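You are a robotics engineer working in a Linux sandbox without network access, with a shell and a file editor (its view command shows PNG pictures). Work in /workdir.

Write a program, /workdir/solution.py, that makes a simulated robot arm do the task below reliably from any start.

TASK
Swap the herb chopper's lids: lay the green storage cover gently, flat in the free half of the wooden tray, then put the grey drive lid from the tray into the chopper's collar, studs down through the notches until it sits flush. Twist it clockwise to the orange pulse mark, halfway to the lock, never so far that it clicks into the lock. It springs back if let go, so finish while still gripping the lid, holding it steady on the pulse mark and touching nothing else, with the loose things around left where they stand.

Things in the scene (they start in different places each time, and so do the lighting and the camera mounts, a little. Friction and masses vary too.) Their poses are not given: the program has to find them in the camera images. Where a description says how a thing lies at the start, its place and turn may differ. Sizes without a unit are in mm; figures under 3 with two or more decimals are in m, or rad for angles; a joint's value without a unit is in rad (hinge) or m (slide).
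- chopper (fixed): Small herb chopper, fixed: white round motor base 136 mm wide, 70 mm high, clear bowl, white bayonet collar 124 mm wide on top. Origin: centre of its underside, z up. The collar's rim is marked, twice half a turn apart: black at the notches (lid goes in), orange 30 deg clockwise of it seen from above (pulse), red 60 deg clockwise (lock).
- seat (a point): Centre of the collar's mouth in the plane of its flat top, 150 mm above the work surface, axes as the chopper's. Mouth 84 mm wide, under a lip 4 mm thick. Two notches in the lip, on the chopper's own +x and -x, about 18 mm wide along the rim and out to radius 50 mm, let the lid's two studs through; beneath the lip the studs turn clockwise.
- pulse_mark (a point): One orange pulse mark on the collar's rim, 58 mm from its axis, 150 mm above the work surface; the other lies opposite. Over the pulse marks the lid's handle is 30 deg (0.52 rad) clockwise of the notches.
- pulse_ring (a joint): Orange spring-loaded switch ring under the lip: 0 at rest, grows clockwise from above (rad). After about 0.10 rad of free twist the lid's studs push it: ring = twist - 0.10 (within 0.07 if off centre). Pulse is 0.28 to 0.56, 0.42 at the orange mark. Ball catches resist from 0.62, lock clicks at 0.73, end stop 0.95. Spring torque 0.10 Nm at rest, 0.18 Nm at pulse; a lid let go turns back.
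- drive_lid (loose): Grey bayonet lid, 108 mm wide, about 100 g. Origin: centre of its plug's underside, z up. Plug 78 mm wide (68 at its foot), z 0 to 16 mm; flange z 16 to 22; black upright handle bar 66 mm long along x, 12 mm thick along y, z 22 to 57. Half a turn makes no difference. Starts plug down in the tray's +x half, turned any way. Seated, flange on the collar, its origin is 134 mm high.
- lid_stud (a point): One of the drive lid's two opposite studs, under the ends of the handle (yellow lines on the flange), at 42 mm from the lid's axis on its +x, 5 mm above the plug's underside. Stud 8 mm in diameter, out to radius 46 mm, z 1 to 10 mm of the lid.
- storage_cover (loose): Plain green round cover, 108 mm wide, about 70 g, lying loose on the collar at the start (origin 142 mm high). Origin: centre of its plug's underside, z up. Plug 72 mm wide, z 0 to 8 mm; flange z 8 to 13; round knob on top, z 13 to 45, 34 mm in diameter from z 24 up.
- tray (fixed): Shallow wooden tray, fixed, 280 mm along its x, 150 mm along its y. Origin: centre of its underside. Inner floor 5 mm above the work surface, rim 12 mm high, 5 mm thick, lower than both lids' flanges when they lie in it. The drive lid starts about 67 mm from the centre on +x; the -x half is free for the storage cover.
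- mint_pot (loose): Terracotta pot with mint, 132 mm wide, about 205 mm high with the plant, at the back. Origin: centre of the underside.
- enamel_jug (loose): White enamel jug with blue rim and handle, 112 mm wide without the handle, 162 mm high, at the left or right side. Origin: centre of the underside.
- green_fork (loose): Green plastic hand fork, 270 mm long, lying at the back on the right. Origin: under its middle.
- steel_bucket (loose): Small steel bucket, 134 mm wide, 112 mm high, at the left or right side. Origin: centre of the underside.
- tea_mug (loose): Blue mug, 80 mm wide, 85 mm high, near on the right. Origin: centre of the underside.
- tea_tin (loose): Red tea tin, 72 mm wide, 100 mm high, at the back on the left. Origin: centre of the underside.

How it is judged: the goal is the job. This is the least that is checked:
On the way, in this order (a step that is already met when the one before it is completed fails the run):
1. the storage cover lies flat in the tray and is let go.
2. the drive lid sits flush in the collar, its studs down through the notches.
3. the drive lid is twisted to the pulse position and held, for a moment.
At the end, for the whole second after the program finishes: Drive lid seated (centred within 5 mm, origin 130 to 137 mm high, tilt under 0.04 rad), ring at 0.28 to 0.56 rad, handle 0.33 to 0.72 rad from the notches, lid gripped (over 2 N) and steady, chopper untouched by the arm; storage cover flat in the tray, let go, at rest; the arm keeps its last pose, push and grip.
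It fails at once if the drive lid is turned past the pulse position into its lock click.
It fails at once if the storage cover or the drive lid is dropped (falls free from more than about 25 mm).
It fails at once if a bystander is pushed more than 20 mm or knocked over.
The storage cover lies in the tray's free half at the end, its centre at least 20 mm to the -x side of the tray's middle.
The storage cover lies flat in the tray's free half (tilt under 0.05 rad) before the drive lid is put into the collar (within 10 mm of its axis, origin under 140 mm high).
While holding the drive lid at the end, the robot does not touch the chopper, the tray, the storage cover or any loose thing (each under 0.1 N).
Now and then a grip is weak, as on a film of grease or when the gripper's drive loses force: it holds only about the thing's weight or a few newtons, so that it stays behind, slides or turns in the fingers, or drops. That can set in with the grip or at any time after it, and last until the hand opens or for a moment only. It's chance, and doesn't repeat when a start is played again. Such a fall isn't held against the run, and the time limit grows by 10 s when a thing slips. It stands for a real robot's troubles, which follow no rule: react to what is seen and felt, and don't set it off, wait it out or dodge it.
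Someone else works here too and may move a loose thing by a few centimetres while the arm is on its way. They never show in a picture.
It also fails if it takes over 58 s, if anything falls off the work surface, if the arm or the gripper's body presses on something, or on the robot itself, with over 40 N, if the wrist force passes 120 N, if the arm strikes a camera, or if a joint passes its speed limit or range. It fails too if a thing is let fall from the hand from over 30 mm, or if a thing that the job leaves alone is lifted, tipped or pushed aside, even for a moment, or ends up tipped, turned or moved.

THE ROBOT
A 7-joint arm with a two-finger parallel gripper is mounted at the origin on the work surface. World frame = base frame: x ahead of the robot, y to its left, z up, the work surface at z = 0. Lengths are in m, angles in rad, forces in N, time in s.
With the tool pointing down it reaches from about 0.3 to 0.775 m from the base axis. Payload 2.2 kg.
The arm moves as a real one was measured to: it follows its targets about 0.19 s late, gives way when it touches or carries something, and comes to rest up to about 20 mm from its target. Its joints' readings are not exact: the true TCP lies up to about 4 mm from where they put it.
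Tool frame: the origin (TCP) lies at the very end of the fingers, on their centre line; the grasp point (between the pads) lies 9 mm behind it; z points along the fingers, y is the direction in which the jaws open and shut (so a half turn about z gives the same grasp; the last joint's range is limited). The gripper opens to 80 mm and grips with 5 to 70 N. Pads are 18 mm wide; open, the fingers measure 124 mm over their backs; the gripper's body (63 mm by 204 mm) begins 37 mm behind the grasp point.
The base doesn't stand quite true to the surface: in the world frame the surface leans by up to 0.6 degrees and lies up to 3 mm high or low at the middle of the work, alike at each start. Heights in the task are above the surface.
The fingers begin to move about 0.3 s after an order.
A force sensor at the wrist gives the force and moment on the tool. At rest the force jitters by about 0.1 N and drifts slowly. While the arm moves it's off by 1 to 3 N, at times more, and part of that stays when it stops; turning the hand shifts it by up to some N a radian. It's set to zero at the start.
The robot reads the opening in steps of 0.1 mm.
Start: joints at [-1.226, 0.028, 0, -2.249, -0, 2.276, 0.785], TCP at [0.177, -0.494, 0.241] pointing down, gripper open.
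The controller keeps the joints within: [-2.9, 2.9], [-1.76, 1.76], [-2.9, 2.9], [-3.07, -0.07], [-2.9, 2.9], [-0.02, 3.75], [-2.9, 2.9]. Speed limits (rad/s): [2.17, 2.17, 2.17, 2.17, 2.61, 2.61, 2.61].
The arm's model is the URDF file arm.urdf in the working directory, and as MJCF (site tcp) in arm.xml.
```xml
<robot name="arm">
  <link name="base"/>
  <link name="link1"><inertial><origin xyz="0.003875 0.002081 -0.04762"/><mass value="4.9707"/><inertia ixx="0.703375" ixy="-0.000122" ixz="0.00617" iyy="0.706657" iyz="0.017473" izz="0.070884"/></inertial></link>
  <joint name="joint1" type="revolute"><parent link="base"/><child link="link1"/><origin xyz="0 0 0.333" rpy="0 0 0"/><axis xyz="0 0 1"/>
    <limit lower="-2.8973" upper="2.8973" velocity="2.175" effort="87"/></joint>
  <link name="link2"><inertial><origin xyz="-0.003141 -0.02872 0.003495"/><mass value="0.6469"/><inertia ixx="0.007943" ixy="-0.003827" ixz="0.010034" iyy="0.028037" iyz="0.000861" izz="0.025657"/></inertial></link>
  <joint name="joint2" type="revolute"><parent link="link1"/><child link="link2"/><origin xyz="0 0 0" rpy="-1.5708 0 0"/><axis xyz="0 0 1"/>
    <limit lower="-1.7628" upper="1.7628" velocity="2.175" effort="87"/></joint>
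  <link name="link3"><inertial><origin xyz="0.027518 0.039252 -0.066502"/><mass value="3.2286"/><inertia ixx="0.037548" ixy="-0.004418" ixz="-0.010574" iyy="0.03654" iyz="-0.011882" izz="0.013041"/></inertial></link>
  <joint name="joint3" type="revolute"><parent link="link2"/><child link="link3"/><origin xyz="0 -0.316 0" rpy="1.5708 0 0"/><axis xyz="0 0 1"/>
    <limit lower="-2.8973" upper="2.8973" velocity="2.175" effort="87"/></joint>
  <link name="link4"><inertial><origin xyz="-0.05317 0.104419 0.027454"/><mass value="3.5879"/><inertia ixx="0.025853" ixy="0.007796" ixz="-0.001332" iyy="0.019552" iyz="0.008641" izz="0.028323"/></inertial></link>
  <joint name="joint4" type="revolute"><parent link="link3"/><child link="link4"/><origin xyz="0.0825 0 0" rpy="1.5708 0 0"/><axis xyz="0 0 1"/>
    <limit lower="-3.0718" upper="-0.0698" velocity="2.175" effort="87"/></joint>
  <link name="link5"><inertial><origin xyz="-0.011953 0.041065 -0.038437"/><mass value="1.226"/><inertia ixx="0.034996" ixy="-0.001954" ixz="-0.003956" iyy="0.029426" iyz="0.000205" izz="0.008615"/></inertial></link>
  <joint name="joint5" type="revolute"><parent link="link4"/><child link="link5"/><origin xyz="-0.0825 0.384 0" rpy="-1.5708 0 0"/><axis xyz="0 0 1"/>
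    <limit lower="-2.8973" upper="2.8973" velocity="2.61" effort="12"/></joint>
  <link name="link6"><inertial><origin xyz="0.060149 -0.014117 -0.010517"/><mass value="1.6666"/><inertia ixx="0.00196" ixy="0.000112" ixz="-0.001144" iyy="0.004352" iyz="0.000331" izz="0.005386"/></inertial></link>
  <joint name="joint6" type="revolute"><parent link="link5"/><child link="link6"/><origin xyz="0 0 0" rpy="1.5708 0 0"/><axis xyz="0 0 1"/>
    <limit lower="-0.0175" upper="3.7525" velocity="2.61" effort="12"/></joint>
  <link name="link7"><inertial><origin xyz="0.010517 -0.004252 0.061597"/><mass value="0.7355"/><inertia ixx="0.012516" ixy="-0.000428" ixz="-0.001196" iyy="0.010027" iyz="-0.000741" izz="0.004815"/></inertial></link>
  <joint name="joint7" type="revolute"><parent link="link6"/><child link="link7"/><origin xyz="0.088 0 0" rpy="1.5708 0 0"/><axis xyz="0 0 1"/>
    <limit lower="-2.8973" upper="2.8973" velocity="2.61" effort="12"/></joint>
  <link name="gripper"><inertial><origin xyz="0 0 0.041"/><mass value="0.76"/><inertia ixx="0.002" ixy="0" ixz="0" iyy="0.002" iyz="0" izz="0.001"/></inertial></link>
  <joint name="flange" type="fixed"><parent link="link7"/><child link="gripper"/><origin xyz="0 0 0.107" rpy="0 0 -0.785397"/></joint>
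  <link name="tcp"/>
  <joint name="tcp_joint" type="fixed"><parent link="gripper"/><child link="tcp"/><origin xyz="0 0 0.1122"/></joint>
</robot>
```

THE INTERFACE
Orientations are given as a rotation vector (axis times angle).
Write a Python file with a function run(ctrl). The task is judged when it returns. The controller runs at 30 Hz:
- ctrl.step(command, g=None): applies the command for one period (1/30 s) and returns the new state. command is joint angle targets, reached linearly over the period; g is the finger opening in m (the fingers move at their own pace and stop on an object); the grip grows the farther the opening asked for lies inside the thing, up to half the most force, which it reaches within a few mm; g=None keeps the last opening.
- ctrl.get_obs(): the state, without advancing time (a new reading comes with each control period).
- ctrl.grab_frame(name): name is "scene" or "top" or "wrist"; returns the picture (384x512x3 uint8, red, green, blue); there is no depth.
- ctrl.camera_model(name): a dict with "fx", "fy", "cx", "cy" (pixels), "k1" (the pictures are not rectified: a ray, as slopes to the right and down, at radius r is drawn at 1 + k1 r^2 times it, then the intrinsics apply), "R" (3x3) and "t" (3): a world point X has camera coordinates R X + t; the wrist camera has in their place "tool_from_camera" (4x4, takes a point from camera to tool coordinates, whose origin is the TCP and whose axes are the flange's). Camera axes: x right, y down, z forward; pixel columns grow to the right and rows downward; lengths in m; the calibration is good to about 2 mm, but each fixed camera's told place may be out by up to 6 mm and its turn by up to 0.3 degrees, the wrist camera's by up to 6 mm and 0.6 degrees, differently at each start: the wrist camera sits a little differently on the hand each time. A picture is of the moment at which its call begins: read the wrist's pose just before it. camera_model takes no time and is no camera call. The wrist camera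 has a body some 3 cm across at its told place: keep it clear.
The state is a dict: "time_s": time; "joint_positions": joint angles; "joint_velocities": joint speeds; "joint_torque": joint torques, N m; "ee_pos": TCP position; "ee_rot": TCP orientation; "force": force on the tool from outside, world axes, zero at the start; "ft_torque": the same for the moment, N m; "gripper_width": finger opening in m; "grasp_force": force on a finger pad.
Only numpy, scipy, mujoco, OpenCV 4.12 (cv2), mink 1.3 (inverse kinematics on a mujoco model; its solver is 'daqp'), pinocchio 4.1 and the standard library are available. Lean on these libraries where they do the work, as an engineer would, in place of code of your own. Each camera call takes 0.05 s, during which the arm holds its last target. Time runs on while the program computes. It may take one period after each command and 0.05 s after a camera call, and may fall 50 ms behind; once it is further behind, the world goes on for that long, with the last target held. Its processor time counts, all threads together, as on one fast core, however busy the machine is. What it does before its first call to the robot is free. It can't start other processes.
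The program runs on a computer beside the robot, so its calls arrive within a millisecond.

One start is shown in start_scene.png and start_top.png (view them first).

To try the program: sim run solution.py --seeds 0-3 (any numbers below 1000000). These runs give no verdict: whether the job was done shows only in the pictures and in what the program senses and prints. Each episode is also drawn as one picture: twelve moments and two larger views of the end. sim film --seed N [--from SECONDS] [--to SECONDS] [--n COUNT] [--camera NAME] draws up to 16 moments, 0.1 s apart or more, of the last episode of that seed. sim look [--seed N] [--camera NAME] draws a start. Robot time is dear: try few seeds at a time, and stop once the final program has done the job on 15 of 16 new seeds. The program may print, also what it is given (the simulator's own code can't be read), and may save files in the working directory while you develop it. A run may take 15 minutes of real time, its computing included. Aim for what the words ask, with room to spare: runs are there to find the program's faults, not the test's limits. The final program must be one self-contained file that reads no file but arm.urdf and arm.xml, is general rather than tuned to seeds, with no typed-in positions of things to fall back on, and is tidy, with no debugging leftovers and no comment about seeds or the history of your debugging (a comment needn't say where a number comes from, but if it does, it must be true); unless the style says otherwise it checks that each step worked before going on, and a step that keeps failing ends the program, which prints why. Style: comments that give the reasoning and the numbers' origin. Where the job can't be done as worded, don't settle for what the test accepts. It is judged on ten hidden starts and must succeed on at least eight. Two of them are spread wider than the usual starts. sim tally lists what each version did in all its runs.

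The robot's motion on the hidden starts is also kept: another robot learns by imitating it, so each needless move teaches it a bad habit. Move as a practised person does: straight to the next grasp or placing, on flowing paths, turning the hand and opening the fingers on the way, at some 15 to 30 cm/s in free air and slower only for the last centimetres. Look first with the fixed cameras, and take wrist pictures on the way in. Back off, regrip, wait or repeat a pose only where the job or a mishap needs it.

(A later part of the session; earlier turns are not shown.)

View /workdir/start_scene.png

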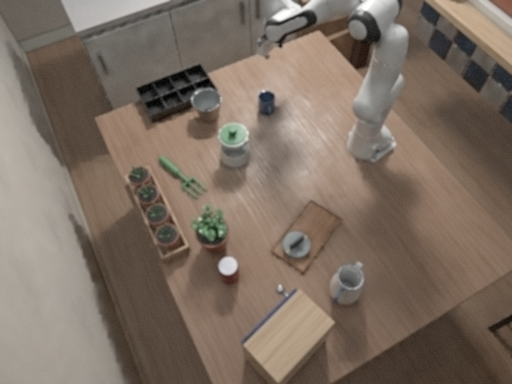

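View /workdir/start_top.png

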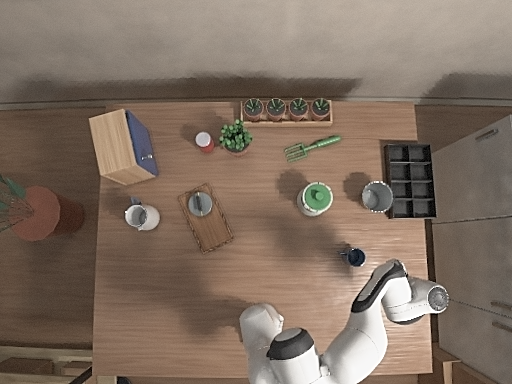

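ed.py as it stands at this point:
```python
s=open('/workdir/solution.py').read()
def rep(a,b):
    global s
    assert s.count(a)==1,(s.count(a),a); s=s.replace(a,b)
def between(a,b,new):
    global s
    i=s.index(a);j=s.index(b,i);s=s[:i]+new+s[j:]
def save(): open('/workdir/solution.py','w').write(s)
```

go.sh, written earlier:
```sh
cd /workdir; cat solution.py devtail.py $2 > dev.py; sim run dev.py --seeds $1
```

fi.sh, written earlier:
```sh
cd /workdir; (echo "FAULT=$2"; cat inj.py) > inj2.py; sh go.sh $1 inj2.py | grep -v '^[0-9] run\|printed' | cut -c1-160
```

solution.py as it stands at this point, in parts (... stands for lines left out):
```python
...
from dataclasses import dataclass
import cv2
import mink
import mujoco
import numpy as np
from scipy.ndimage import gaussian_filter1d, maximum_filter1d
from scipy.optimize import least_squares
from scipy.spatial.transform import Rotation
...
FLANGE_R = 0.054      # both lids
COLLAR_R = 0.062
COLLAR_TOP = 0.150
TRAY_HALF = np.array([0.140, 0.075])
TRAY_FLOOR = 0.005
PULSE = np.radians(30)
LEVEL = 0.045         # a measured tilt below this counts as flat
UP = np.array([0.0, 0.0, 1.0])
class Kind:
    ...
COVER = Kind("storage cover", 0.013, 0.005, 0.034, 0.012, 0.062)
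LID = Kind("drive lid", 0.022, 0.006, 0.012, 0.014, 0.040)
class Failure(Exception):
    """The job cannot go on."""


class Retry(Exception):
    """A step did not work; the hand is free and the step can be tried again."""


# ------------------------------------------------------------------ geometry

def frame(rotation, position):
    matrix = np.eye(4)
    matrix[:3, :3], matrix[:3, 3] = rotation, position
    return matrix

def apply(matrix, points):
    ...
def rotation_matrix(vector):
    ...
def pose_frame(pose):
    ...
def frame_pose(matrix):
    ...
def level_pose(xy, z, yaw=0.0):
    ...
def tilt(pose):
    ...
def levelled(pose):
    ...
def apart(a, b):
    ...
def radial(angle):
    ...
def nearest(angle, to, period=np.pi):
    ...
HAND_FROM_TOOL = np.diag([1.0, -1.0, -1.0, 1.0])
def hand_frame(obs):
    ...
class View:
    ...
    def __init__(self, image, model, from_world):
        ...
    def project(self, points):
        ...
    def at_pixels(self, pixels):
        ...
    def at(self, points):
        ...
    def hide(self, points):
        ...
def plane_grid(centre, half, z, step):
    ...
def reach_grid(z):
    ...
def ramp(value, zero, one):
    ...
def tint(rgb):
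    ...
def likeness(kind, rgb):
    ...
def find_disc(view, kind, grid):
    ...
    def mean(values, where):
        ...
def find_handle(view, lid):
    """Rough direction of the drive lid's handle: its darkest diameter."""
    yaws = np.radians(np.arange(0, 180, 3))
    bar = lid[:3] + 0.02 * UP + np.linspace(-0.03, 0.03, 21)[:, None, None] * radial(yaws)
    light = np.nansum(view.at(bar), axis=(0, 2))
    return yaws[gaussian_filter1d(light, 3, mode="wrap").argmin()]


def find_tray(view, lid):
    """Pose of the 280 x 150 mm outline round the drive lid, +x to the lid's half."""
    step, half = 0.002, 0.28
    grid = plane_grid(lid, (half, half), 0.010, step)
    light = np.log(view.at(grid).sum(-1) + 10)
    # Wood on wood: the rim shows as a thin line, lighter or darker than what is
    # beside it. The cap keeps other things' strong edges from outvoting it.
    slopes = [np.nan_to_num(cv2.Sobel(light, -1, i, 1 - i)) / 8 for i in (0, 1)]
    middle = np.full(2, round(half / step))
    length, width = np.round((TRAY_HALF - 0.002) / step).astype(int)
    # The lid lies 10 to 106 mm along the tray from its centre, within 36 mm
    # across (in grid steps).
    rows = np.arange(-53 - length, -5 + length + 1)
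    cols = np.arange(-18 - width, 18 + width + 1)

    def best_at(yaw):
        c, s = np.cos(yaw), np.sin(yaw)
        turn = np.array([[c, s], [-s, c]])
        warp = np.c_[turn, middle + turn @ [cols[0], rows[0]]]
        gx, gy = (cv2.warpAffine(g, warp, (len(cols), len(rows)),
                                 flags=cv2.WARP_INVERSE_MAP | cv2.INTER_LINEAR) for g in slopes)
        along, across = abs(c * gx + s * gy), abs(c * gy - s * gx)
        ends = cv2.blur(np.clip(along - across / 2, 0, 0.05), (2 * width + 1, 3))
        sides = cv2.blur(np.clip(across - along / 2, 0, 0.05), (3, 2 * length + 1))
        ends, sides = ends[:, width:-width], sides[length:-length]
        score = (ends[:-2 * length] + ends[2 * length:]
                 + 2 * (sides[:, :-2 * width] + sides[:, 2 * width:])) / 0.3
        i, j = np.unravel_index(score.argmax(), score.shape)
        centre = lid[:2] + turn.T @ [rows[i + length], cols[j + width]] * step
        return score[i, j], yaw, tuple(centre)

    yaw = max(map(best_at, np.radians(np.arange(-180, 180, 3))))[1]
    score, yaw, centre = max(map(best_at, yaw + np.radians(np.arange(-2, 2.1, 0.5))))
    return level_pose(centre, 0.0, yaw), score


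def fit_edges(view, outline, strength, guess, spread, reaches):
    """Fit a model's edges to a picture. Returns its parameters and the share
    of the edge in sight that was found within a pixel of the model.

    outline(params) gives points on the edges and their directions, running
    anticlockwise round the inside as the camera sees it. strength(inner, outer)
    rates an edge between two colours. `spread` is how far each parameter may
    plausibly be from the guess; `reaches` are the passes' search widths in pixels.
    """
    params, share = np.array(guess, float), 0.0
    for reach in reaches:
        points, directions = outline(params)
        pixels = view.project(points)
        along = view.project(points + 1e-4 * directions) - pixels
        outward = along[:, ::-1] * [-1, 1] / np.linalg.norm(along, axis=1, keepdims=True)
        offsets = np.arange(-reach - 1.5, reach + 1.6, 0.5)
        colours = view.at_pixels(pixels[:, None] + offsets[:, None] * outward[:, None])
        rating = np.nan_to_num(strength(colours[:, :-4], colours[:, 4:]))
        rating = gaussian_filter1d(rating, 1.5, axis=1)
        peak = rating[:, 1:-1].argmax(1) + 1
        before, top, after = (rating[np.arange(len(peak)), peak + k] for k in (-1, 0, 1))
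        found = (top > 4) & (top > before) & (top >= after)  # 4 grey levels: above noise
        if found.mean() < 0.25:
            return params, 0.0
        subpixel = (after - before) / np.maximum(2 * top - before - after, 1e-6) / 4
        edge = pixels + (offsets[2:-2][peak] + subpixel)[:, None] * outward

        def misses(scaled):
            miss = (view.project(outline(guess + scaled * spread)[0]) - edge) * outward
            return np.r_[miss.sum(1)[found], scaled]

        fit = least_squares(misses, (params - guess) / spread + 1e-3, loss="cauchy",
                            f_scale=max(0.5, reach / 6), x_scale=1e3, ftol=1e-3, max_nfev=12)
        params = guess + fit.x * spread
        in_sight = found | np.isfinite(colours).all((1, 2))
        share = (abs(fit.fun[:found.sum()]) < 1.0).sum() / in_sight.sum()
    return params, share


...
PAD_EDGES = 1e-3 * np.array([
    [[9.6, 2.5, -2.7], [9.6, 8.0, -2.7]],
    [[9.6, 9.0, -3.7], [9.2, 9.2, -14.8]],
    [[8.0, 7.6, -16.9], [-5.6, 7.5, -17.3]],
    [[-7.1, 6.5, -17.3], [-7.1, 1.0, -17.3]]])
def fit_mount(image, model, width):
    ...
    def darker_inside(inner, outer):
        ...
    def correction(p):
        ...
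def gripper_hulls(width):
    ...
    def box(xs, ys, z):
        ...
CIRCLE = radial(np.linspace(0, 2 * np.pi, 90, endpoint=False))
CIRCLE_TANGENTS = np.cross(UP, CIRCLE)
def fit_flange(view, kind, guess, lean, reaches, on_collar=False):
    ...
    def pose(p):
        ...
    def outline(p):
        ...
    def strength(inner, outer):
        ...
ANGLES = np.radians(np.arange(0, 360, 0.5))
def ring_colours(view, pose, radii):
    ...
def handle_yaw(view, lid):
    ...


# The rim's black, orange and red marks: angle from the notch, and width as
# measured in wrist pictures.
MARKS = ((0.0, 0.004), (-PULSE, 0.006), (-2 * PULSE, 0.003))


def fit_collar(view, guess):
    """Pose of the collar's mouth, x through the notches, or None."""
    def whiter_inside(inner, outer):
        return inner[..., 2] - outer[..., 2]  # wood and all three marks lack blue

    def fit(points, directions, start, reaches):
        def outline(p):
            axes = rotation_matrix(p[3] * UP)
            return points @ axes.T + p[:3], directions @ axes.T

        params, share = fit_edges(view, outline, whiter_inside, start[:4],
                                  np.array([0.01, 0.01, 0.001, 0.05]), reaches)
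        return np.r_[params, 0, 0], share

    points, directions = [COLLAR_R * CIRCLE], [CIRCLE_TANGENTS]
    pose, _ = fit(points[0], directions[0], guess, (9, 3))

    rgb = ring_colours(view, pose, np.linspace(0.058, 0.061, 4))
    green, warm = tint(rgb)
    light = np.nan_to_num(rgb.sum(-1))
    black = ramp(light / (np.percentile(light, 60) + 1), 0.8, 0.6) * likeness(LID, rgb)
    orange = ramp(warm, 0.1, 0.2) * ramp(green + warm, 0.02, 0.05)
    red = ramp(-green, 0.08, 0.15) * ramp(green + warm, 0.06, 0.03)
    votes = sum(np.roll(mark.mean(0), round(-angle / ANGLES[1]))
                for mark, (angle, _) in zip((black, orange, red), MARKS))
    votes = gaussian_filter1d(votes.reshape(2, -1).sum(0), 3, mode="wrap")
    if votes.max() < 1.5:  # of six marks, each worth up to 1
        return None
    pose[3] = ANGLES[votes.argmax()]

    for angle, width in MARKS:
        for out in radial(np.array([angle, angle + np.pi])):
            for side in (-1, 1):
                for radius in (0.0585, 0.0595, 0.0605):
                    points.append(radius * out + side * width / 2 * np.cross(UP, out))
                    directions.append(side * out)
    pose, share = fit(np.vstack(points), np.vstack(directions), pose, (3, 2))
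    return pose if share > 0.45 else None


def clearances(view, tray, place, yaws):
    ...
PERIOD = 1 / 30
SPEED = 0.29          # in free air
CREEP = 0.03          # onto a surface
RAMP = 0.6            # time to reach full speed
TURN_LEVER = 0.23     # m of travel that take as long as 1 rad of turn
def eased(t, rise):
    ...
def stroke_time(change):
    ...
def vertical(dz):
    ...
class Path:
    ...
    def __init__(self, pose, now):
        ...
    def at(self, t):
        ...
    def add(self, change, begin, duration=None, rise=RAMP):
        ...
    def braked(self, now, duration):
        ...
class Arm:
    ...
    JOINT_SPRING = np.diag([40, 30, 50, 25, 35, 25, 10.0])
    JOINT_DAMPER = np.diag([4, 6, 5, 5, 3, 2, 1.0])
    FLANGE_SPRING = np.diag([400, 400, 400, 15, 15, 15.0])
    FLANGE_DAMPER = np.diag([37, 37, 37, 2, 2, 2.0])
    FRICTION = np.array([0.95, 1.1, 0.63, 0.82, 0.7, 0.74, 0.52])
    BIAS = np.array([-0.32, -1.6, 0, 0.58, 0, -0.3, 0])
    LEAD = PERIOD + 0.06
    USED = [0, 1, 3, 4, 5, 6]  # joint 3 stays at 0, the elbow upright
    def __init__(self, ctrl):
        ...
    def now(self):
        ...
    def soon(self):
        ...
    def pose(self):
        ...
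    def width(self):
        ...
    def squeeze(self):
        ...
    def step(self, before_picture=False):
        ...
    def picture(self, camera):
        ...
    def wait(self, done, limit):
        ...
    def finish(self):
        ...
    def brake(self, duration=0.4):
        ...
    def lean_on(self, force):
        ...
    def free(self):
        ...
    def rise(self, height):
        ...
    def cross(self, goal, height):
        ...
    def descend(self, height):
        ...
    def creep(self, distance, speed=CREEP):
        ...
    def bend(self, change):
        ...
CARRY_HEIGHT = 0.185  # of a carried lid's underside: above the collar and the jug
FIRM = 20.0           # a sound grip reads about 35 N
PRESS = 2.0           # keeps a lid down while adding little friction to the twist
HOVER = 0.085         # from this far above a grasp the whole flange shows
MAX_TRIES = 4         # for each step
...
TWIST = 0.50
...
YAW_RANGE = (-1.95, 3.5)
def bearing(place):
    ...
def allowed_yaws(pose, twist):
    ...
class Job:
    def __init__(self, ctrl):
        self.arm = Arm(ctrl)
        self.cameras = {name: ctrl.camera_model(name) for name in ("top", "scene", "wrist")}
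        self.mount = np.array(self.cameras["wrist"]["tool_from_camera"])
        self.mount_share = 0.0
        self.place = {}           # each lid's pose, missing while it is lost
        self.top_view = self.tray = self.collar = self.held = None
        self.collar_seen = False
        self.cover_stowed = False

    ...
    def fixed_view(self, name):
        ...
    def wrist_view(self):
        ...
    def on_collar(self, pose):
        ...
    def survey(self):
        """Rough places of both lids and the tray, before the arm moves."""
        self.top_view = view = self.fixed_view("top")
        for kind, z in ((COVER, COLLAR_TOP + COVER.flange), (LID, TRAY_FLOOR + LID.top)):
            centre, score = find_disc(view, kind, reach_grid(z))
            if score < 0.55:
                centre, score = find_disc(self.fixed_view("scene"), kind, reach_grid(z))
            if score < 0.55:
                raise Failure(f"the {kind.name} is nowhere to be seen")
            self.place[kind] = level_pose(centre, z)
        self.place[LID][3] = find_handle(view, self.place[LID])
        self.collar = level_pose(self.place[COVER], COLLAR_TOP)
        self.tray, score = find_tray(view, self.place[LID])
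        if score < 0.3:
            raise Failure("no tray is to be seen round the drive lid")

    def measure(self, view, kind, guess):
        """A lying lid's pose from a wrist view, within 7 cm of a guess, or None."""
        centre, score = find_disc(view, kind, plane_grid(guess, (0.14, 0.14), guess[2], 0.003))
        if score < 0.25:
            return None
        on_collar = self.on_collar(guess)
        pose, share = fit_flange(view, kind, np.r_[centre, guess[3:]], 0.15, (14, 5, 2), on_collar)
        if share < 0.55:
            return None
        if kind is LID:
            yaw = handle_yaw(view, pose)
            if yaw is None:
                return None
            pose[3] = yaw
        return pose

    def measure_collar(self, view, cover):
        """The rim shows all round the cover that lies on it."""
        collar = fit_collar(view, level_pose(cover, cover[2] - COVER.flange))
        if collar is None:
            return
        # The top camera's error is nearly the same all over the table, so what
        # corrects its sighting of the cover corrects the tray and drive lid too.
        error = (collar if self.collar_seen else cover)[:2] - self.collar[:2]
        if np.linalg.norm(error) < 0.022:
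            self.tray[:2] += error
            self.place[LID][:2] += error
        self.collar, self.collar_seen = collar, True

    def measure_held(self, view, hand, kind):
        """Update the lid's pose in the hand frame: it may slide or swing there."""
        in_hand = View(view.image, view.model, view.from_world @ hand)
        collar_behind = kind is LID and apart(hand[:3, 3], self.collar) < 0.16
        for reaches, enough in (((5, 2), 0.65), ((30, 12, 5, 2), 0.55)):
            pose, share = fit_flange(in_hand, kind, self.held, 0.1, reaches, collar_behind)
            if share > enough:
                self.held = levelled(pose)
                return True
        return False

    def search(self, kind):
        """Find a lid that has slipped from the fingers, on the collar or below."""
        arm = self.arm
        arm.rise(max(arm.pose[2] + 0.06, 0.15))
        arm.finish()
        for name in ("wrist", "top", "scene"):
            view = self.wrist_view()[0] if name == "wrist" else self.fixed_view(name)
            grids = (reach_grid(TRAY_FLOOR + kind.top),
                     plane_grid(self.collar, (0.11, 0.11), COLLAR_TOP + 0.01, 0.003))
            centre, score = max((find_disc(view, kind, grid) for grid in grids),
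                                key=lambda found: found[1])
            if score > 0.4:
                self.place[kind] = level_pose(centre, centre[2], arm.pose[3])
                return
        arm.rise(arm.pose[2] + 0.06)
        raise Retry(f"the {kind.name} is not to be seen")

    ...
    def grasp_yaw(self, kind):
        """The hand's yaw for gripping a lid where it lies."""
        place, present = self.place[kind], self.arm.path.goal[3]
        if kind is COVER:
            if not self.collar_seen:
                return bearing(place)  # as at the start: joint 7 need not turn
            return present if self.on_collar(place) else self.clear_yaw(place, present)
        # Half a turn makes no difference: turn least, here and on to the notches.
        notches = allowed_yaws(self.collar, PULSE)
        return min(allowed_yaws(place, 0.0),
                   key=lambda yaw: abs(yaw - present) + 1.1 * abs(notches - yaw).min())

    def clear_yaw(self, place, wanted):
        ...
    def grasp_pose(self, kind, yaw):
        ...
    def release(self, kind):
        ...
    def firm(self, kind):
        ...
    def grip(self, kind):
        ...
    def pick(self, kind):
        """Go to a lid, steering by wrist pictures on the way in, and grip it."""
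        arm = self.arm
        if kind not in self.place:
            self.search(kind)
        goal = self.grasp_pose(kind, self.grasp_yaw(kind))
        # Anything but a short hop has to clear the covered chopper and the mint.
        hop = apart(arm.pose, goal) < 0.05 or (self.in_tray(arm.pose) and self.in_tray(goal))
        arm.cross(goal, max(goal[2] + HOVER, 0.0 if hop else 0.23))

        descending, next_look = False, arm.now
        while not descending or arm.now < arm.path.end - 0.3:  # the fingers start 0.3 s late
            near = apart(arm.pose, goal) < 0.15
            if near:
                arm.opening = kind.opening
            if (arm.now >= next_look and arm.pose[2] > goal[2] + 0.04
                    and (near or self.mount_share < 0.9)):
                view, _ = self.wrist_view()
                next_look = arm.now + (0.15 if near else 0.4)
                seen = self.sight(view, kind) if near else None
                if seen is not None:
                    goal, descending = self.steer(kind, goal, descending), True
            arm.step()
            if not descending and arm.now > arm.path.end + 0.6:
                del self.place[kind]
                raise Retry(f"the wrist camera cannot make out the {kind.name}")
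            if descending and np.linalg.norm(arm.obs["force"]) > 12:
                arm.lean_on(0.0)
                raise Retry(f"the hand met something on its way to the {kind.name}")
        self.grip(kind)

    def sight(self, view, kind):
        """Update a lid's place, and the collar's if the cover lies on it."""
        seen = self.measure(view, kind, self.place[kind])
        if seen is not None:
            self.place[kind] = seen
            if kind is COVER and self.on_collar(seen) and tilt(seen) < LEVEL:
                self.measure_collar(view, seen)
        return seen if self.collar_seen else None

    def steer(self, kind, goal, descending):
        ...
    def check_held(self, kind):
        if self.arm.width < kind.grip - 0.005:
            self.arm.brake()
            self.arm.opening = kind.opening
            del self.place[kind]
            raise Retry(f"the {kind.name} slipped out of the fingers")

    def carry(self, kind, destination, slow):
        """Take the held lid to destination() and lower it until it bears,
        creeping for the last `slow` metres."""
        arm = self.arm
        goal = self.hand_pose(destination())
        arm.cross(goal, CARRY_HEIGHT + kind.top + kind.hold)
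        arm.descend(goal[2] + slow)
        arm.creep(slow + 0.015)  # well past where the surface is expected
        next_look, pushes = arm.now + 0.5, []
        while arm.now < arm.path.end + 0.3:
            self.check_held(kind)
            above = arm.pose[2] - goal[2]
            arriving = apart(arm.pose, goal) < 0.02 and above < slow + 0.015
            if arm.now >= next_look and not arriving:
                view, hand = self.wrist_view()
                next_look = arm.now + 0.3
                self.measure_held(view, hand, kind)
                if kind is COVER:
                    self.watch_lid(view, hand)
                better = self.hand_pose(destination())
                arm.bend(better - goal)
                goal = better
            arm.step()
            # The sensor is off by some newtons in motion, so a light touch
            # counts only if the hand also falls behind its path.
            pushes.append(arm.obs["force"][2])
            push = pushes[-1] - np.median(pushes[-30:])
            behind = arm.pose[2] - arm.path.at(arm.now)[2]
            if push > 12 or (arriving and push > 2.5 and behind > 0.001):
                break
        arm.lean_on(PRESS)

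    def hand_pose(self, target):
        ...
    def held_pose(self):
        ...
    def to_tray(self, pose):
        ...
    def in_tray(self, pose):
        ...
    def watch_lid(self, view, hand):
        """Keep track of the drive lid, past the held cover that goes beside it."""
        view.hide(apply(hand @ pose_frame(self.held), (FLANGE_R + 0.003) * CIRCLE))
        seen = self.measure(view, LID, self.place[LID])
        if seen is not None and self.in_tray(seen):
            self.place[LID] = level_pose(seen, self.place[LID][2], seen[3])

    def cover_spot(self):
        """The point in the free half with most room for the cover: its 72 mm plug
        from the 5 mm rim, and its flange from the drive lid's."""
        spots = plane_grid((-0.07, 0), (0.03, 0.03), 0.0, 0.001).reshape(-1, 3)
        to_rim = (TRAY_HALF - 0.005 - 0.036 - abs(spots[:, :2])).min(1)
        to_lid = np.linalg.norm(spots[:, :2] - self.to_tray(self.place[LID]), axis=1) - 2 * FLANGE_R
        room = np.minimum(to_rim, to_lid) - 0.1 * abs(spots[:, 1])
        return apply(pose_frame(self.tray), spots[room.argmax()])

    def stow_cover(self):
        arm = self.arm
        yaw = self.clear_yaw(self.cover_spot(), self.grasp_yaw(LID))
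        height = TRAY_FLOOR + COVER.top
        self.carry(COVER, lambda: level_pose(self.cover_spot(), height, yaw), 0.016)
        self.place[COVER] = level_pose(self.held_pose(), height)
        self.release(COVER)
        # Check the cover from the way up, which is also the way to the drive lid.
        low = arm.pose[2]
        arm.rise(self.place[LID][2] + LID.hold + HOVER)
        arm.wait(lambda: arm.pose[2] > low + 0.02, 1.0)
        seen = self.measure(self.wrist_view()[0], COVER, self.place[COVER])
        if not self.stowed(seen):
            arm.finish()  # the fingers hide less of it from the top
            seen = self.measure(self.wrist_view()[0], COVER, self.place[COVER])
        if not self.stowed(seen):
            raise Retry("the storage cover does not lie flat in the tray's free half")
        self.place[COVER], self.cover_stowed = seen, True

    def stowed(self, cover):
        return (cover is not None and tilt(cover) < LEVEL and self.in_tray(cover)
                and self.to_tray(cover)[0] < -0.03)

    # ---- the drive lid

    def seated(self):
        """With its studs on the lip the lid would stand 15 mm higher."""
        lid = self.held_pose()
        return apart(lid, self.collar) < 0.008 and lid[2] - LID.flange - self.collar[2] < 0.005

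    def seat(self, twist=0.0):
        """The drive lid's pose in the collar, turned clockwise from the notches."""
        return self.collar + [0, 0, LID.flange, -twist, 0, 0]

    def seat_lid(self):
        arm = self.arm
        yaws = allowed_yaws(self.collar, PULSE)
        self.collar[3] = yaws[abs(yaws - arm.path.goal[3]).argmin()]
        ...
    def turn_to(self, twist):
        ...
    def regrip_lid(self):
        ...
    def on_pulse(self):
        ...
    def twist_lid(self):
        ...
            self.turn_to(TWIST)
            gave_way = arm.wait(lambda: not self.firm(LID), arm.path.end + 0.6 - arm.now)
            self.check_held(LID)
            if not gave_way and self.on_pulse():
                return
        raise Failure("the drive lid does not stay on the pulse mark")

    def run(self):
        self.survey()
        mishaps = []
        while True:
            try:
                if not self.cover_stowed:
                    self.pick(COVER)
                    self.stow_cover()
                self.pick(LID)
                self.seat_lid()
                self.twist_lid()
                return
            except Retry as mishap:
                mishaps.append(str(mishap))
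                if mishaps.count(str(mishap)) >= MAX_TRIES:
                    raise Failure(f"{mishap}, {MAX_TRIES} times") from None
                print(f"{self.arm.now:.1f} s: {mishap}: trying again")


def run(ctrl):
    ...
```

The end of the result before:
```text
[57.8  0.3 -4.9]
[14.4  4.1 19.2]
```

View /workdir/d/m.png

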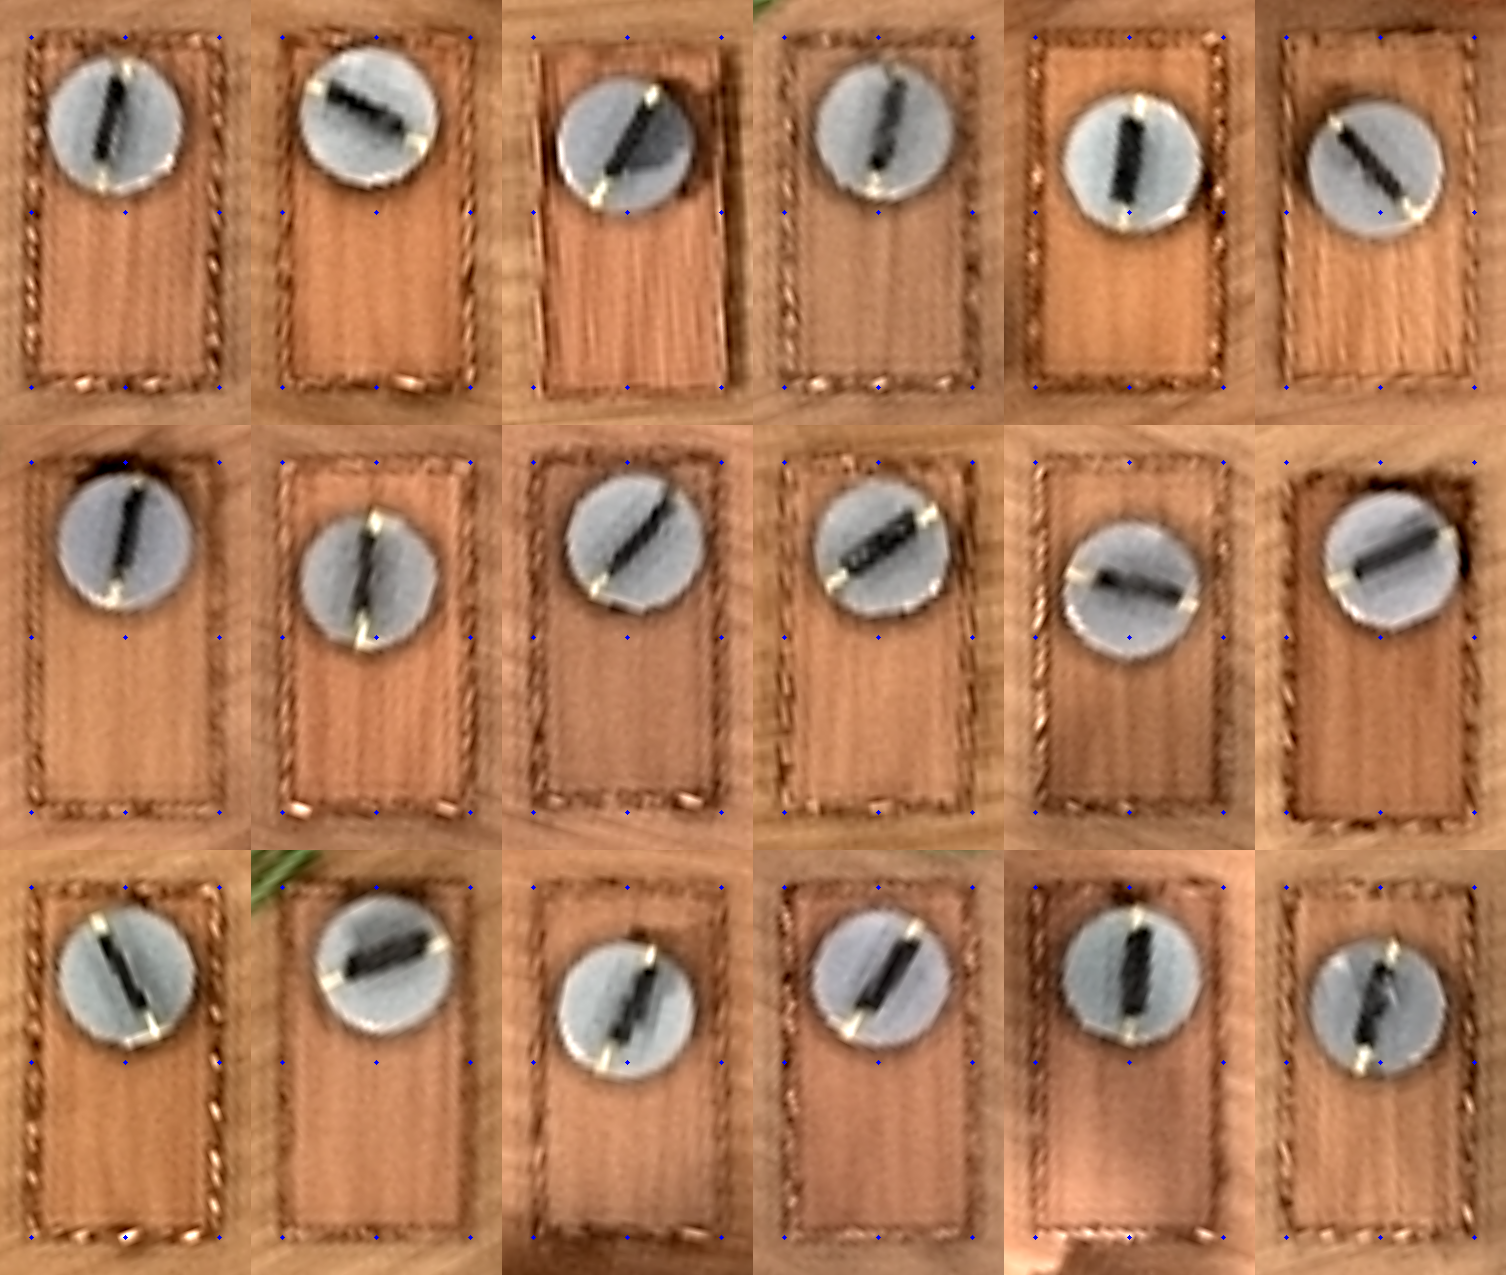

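```bash
cd /workdir; python - <<'E'
from ed import *
between("def find_tray","def fit_edges",'''def find_tray(view, lid):
    """Pose of the 280 x 150 mm outline round the drive lid, and its score 0 to 1."""
    step, half = 0.002, 0.28
    grid = plane_grid(lid, (half, half), 0.010, step)
    light = np.log(view.at(grid).sum(-1) + 10)
    slopes = [np.nan_to_num(cv2.Sobel(light, -1, i, 1 - i)) / 8 for i in (0, 1)]
    middle = np.full(2, round(half / step))
    length, width = np.round((TRAY_HALF - 0.0025) / step).astype(int)
    # The lid's plug lies within 100 mm along and 36 mm across of the centre.
    rows = np.arange(-50 - length, 50 + length + 1)
    cols = np.arange(-18 - width, 18 + width + 1)
    # Wood on wood: with its shadows the rim shows as a band some 16 mm wide, so
    # look for both of the band's flanks.
    flanks = np.array([1, 2, 2, 1, 0, 0, 0, 1, 2, 2, 1]) / 12

    def box(reach):
        return np.full(2 * reach + 1, 1 / (2 * reach + 1))

    def best_at(yaw):
        c, s = np.cos(yaw), np.sin(yaw)
        turn = np.array([[c, s], [-s, c]])
        warp = np.c_[turn, middle + turn @ [cols[0], rows[0]]]
        gx, gy = (cv2.warpAffine(g, warp, (len(cols), len(rows)),
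                                 flags=cv2.WARP_INVERSE_MAP | cv2.INTER_LINEAR) for g in slopes)
        along, across = abs(c * gx + s * gy), abs(c * gy - s * gx)
        # The ramp's cap keeps other things' strong edges from outvoting the rim.
        ends = cv2.sepFilter2D(ramp(along - across / 2, 0, 0.05), -1, box(width), flanks)
        sides = cv2.sepFilter2D(ramp(across - along / 2, 0, 0.05), -1, flanks, box(length))
        ends, sides = ends[:, width:-width], sides[length:-length]
        score = (ends[:-2 * length] + ends[2 * length:]
                 + 2 * (sides[:, :-2 * width] + sides[:, 2 * width:])) / 6
        i, j = np.unravel_index(score.argmax(), score.shape)
        centre = lid[:2] + turn.T @ [rows[i + length], cols[j + width]] * step
        return score[i, j], yaw, tuple(centre)

    yaw = max(map(best_at, np.radians(np.arange(-90, 90, 3))))[1]
    score, yaw, centre = max(map(best_at, yaw + np.radians(np.arange(-2, 2.1, 0.5))))
    # The two ends look alike. The lid mostly, but not always, lies in the +x half,
    # which was the far one wherever the tray was seen to stand lengthwise. So the
    # lid decides only if the tray stands crosswise.
    if abs(yaw) > np.radians(70) and (lid[:2] - centre) @ radial(yaw)[:2] < 0:
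        yaw += np.pi
    return level_pose(centre, 0.0, yaw), score


''')
save()
E
sed -e 's/^    O.append.*/    t2,sc=find_tray(tv,l0);O.append(np.r_[g[0],rel(t2,l0)-g,sc*100]);print(O[-1])/' t9.py > t10.py; python t10.py; python t6.py | head -9
```

```text
[67.9 -1.9 -0.5  0.5 69.8]
[73.7  0.3  0.9  1.  62.7]
[51.7  8.3 10.7  2.  67.9]
[61.7 -1.7  1.6  1.5 63.2]
[38.  -2.  -3.2  1.5 69.4]
[33.1  0.9 -2.7  0.5 54.4]
[73.1 -1.1 -0.7  2.  60.2]
[42.8 -0.8  1.4  1.  63.7]
[74.2 -8.2  1.4  1.5 67. ]
[68.  -0.  -2.   1.  58.7]
[37.1 -3.1  2.5  0.5 63.1]
[59.  13.  -0.7  1.5 72.4]
[67.9  0.1  0.5  1.  73.3]
[74.2 -0.2 -0.1  1.5 64.9]
[40.6 -2.6  1.2  1.5 57.7]
[67.1 -1.1  2.   2.5 56.6]
[68.1 -2.1 -0.6  1.  68.5]
[42.9 -0.9 -3.6  1.5 63.2]
[57.8 -0.2  0.5  1.3 64.3]
[14.4  4.4  3.   0.5  5.3]
[[100.     0.84   0.7    0.46   0.36  -0.32   0.36  -0.35  -0.51 -52.   -12.     0.21]
 [103.57   0.88   0.83   0.51   0.39  -0.29   0.42  -0.3   -0.44 -38.58  -8.86   0.24]
 [159.5    0.98   0.95   0.61   0.49  -0.12   0.53   0.14   0.    57.     0.     0.4 ]
 [215.43   1.     0.99   0.7    0.61   0.33   0.66   0.32   0.51  72.86  10.     0.62]
 [219.     1.     0.99   0.73   0.67   0.38   0.67   0.38   0.52  74.    16.     0.65]]
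[-52. -46. -44. -42. -36. -32. -14.  -8.  -6.   8.  12.  12.  16.  20.  20.  24.  26.  26.  28.  28.  28.  28.  30.  30.  32.  32.  34.  34.  36.  36.  36.  38.  38.  38.  40.  40.  40.  40.  42.
  42.  44.  44.  46.  46.  46.  46.  46.  48.  48.  48.  50.  50.  50.  52.  52.  52.  52.  52.  56.  56.  58.  58.  58.  58.  58.  58.  60.  60.  60.  62.  62.  62.  62.  64.  64.  64.  64.  64.
  64.  64.  66.  66.  66.  66.  66.  66.  66.  66.  66.  66.  66.  66.  66.  68.  68.  68.  68.  68.  68.  68.  68.  68.  68.  68.  70.  70.  70.  70.  70.  70.  72.  72.  72.  72.  72.  72.  74.
  74.  74.  74.]
```

```bash
cd /workdir; python - <<'E'
from ed import *
rep("def fit_collar(view, guess):\n    \"\"\"Pose of the collar's mouth, x through the notches, or None.\"\"\"",
    "def fit_collar(view, guess, search):\n    \"\"\"Pose of the collar's mouth, x through the notches, or None. The rim is\n    sought within `search` pixels of the guess.\"\"\"")
rep("guess, (9, 3))","guess, (search, 3))")
rep("self.mount_share = 0.0\n","self.mount_share = 0.4    # a worse fit does not replace the told mount\n")
rep("        self.cover_stowed = False\n","        self.lid_seen = False     # by the wrist camera, as for the collar\n        self.cover_stowed = False\n")
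rep("cover[2] - COVER.flange))","cover[2] - COVER.flange), 9)")
rep("            self.place[LID][:2] += error","            if not self.lid_seen:\n                self.place[LID][:2] += error")
rep('''    def measure_held(''','''    def inspect_collar(self):
        """Look at the open collar, if the cover lay so as to hide its marks."""
        arm = self.arm
        arm.cross(level_pose(self.collar, 0.0, bearing(self.collar)), COLLAR_TOP + 0.1)
        arm.finish()
        collar = fit_collar(self.wrist_view()[0], self.collar, 22)
        if collar is None:
            raise Retry("the marks on the collar are not to be seen")
        self.collar, self.collar_seen = collar, True

    def measure_held(''')
rep('''        if share < 0.55:
            return None
''','''        # Upside down, a lid's flange is propped up by the knob or the handle.
        propped = tilt(pose) > 0.35 or (pose[2] > kind.top + 0.022 and not on_collar)
        if share < 0.55 or propped:
            return None
''')
rep('''"""A lying lid's pose from''','''"""An upright lid's pose from''')
rep("arm.rise(max(arm.pose[2] + 0.06, 0.15))","arm.rise(np.clip(arm.pose[2] + 0.06, 0.15, 0.25))")
rep('''self.place[kind] = level_pose(centre, centre[2], arm.pose[3])
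''','''self.place[kind] = level_pose(centre, centre[2])
                if kind is LID:
                    self.place[LID][3] = find_handle(view, centre)
                elif name == "wrist":  # the cover may have fallen where it belongs
                    self.cover_stowed = self.stowed(self.measure(view, COVER, self.place[COVER]))
''')
rep('''        if kind not in self.place:
            self.search(kind)
''','')
rep("descending, next_look = False, arm.now","descending, misses, next_look = False, 0, arm.now")
between("                seen = self.sight(view, kind) if near","            if descending and np.linalg",'''                if near and self.sight(view, kind):
                    goal, descending, misses = self.steer(kind, goal, descending), True, 0
                elif descending:
                    misses += 1
            arm.step()
            if misses >= 3 or (not descending and arm.now > arm.path.end + 0.6):
                arm.brake(0.25)
                del self.place[kind]
                raise Retry(f"the wrist camera does not see the {kind.name} lying upright")
''')
between("        if seen is not None:\n            self.place[kind] = seen","    def steer",'''        if seen is None:
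            return False
        self.place[kind] = seen
        if kind is LID:
            self.lid_seen = True
        elif self.on_collar(seen) and tilt(seen) < LEVEL:
            self.measure_collar(view, seen)
        return True

''')
rep('''            if not self.collar_seen:
                return bearing(place)  # as at the start: joint 7 need not turn
            return present if self.on_collar(place) else self.clear_yaw(place, present)
''','''            unturned = present + bearing(place) - bearing(self.arm.path.goal)  # at joint 7
            return unturned if self.on_collar(place) else self.clear_yaw(place, unturned)
''')
rep("def carry(self, kind, destination, slow):","def carry(self, kind, destination, slow, height=CARRY_HEIGHT):")
rep("arm.cross(goal, CARRY_HEIGHT + kind","arm.cross(goal, height + kind")
between("    def cover_spot","        self.place[COVER] = level_pose(self.held_pose(), height)",'''    def cover_spot(self):
        """The point in the -x half with most room for the cover, and that room:
        its 72 mm plug's gap to the 5 mm rim, or its flange's to the drive lid's."""
        spots = plane_grid((-0.07, 0), (0.03, 0.03), 0.0, 0.001).reshape(-1, 3)
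        # The rim is known some 2 mm less well than the lid.
        to_rim = (TRAY_HALF - 0.005 - 0.036 - abs(spots[:, :2])).min(1) - 0.002
        to_lid = np.linalg.norm(spots[:, :2] - self.to_tray(self.place[LID]), axis=1) - 2 * FLANGE_R
        room = np.minimum(to_rim, to_lid)
        best = np.argmax(room - 0.1 * abs(spots[:, 1]))
        return apply(pose_frame(self.tray), spots[best]), room[best]

    def make_room(self):
        """Move the drive lid into the +x half if it lies where the cover must go."""
        if self.in_tray(self.place[LID]) and self.cover_spot()[1] < 0.005:
            self.pick(LID)
            spot = apply(pose_frame(self.tray), np.array([0.06, 0, 0]))
            target = level_pose(spot, TRAY_FLOOR + LID.top, self.arm.path.goal[3])
            self.carry(LID, lambda: target, 0.012, height=0.028)
            self.place[LID] = target
            self.release(LID)

    def stow_cover(self):
        arm = self.arm
        yaw = self.clear_yaw(self.cover_spot()[0], self.grasp_yaw(LID))
        height = TRAY_FLOOR + COVER.top

        def destination():
            spot, room = self.cover_spot()
            if room < 0:
                raise NoRoom("the drive lid has been moved into the cover's place")
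            return level_pose(spot, height, yaw)

        try:
            self.carry(COVER, destination, 0.016)
        except NoRoom:  # the hand is needed for the lid: put the cover back
            arm.brake()
            back = level_pose(self.collar, self.collar[2] + COVER.flange, bearing(self.collar))
            self.carry(COVER, lambda: back, 0.016)
            self.place[COVER] = back
            self.release(COVER)
            raise
''')
rep('''# ------------------------------------------------------------------ geometry''','''class NoRoom(Retry):
    """The cover no longer fits beside the drive lid."""


# ------------------------------------------------------------------ geometry''')
between("    def run(self):","            except Retry",'''    def do_remaining_steps(self):
        for kind in (COVER, LID):
            if kind not in self.place:
                self.search(kind)
        if not self.cover_stowed:
            self.make_room()
            self.pick(COVER)
            self.stow_cover()
        if not self.collar_seen:
            self.inspect_collar()
        self.pick(LID)
        self.seat_lid()
        self.twist_lid()

    def run(self):
        self.survey()
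        mishaps = []
        while True:
            try:
                self.do_remaining_steps()
                print(f"{self.arm.now:.1f} s: holding the drive lid on the pulse mark")
                return
''')
rep("    if score < 0.3:\n            raise Failure(\"no tray","    if score < 0.25:\n            raise Failure(\"no tray")
save()
E
for s in 100 213 113; do sh go.sh $s | grep -v '^[0-9] run\|printed'| cut -c1-160; done
sh fi.sh 24 "('dri',lambda j,t:apart(j.arm.pose,j.collar)<.012,.004,.25)"; sh fi.sh 25 "('sto',lambda j,t:j.arm.pose[2]<.17,.004,.25)"; sh fi.sh 26 "('dri',lambda j,t:apart(j.arm.pose,j.collar)<.09,.004,.25)"
```

```text
seed 100: ran (24.59 s, 0.26 s of it while the program computed)
  peaks (forces smoothed over 0.04 s; joint_speed as a share of its limit): {'wrist_N': 10.13, 'joint_speed': 0.45}
    23.2 s: holding the drive lid on the pulse mark
    d/r_217409698.pkl mount [4.5 1.3 2.4] 1.0
    4.6 *grip [ 0.5  1.2 12.7] 11.8 35.0 in tray [-33.9   3.3]
    6.5 *down [  -28.1   467.5  -131.  -1188.5     0.2     1. ] held [ -0.1  -0.  -10.9   0.   -0.   -0. ]
    10.8 *grip [ 0.7 -0.8 11.9] 33.2 34.0 in tray [ -97. -442.]
    14.5 *down [  404.    230.9    13.  -1182.1     0.7    -1.2] held [-2.7 -0.1 -8.7  0.   0.  -0. ]
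    15.5 *stowed [ 20.5 -16.4   1.9] [-86.    0.3]
    17.4 *grip [-0.1 -0.6 13.5] 11.8 35.0 in tray [54.8 -4. ]
    21.3 *down [ 0.5 -0.4 -0.2  2.8 -0.3 -1.6] held [ -2.    0.  -13.1   0.   -0.   -0. ]
    23.2 *end [   1.9    0.5   -0.1 -504.3   -0.2   -2.6] F [ 3.1 -0.2  1.1] T [ -75.8 -646.2  173.4] 35.0 11.8
seed 100 drawn, picture: /workdir/pics/film_39_100.png
seed 213: ran (22.68 s, 0.22 s of it while the program computed)
  peaks (forces smoothed over 0.04 s; joint_speed as a share of its limit): {'wrist_N': 7.81, 'joint_speed': 0.46}
    21.4 s: holding the drive lid on the pulse mark
    d/r_217443687.pkl mount [ 2.2 -0.1  2.9] 0.95
    3.8 *grip [ 0.6  0.5 13.3] 11.8 35.0 in tray [22.6  4.3]
    5.3 *down [  31.7 -410.4 -129.8 -897.4    1.1   -0.4] held [ -0.9  -0.1 -13.6   0.   -0.   -0. ]
    9.5 *grip [-0.1  1.1 11.7] 33.2 34.6 in tray [-132.5  364.3]
    12.8 *down [ 501.6 -118.5   17.4 -880.3   -2.4   -1.9] held [ -0.1  -0.1 -10.2   0.   -0.   -0. ]
    13.8 *stowed [ 17.7 -14.7  11. ] [-75.5  -0.7]
    15.7 *grip [-0.5 -0.4 13.5] 11.8 35.0 in tray [50.8 -0.2]
    19.4 *down [ 0.2  1.1 -1.2 -1.4  2.2 -0.8] held [ -1.5   0.2 -13.6   0.   -0.   -0. ]
    21.4 *end [   1.3   -0.    -0.7 -503.     1.4   -1.6] F [2.4 0.9 1.6] T [ 261.  -435.8  211. ] 35.0 11.8
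seed 213 drawn, picture: /workdir/pics/film_40_213.png
seed 113: ran (17.11 s, 0.21 s of it while the program computed)
  peaks (forces smoothed over 0.04 s; joint_speed as a share of its limit): {'wrist_N': 8.51, 'joint_speed': 0.51}
    15.8 s: holding the drive lid on the pulse mark
    d/r_217468267.pkl mount [-4.   0.6  1.3] 0.94
    3.2 *grip [ 0.7  0.3 11.1] 33.2 34.4 in tray [  68. -430.]
    6.9 *down [456.5 292.4  17.4 869.8   1.8  -2.1] held [ -0.3  -0.  -10.3   0.   -0.    0. ]
    7.8 *stowed [17.4 -2.1 -6.5] [-86.9   1.6]
    9.9 *grip [ 0.1 -0.3 12.8] 11.8 35.0 in tray [28.2  8.2]
    13.8 *down [ 0.5 -0.9 -2.6  2.5 -1.1 -2.5] held [ -0.7   0.2 -13.4   0.   -0.   -0. ]
    15.8 *end [   1.5    1.1   -2.6 -504.6   -1.1   -3.3] F [ 0.4 -0.7  3. ] T [-293.6   25.3  193.7] 35.1 11.8
seed 113 drawn, picture: /workdir/pics/film_41_113.png
seed 24: ran (19.22 s, 0.18 s of it while the program computed)
  peaks (forces smoothed over 0.04 s; joint_speed as a share of its limit): {'wrist_N': 9.82, 'joint_speed': 0.52}
    INJECT 13.7
    14.5 s: the drive lid is not held true: gripping again
    17.9 s: holding the drive lid on the pulse mark
    d/r_217501709.pkl mount [-3.3  5.1 -0.7] 1.0
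    4.6 *grip [ 0.9  0.8 11.6] 33.2 31.8 in tray [-50.6 433.5]
    8.1 *down [ 388.6 -101.2   18.   950.6   -1.1   -2.6] held [ -1.4   0.2 -10.2   0.    0.   -0. ]
    9.1 *stowed [18.2  8.9  8.4] [-65.8  -0.3]
    11.0 *grip [-0.3 -0.4 13.2] 11.8 35.0 in tray [69.4 -2.6]
    14.4 *down [ 0.6  2.2 15.  -4.   1.  -2.2] held [  0.8   0.4 -13.5   0.    0.   -0. ]
    16.0 *grip [-0.2  1.  14.5] 11.8 35.0 in tray [-50.3 433.2]
    17.9 *end [   1.4   -0.3   -2.  -503.3   -0.8    0.5] F [2.2 0.2 1.5] T [ -44.8 -461.1  213.6] 35.0 11.8
seed 24 drawn, picture: /workdir/pics/film_42_24.png
seed 25: ran (18.94 s, 0.21 s of it while the program computed)
  peaks (forces smoothed over 0.04 s; joint_speed as a share of its limit): {'wrist_N': 7.73, 'joint_speed': 0.42}
    INJECT 3.2
    3.9 s: the storage cover slipped out of the fingers: trying again
    17.6 s: holding the drive lid on the pulse mark
    d/r_217532192.pkl mount [3.6 4.3 2.5] 0.86
    3.2 *grip [ 1.3  0.5 11.7] 33.2 32.2 in tray [  -3.4 -303.2]
    4.6 *search [ 541.1 -157.   160.     0.     0.     0. ]
    6.3 *grip [ 0.5 -1.  11.3] 33.2 34.2 in tray [  -5.5 -303. ]
    9.4 *down [ 396.   115.9   17.3 -270.4    1.8   -4.4] held [ -1.    0.  -10.5   0.    0.   -0. ]
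    10.4 *stowed [17.5 12.5 -3.7] [-66.5   0.5]
    12.3 *grip [-0.  -0.5 13.3] 11.8 35.0 in tray [65.  5.]
    15.7 *down [ 0.3 -1.1 -0.8  3.6 -1.9 -1.2] held [ -1.4  -0.  -12.8   0.    0.    0. ]
    17.6 *end [   1.2   -0.3   -1.1 -504.6   -2.1   -2.3] F [ 0.2 -1.8  3.1] T [-524.5   62.1  216.9] 35.1 11.8
seed 25 drawn, picture: /workdir/pics/film_43_25.png
seed 26: ran (18.27 s, 0.21 s of it while the program computed)
  peaks (forces smoothed over 0.04 s; joint_speed as a share of its limit): {'wrist_N': 5.59, 'joint_speed': 0.4}
    INJECT 12.0
    12.7 s: the drive lid slipped out of the fingers: trying again
    17.0 s: holding the drive lid on the pulse mark
    d/r_217571228.pkl mount [5.2 1.7 3.5] 1.0
    3.3 *grip [ 2.9 -0.1 12.5] 33.2 31.4 in tray [ 190.  -374.5]
    7.0 *down [ 502.1  233.3   17.4 1083.4    1.1   -1.8] held [-3.3  0.1 -8.3  0.  -0.  -0. ]
    8.0 *stowed [20.2  4.6  5.1] [-70.6   1.2]
    9.9 *grip [-0.  -0.5 13.5] 11.8 35.0 in tray [62.9  1.6]
    13.6 *search [ 622.6 -205.8  160.   261.8    0.     0. ]
    15.1 *grip [ 0.7  0.1 12.7] 11.8 35.0 in tray [ 187.1 -373.7]
    17.0 *end [  -1.     0.    -0.7 -504.3   -1.9    0.8] F [ 0.5 -0.9  1.1] T [-352.1 -120.4  221.1] 35.0 11.8
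seed 26 drawn, picture: /workdir/pics/film_44_26.png
```

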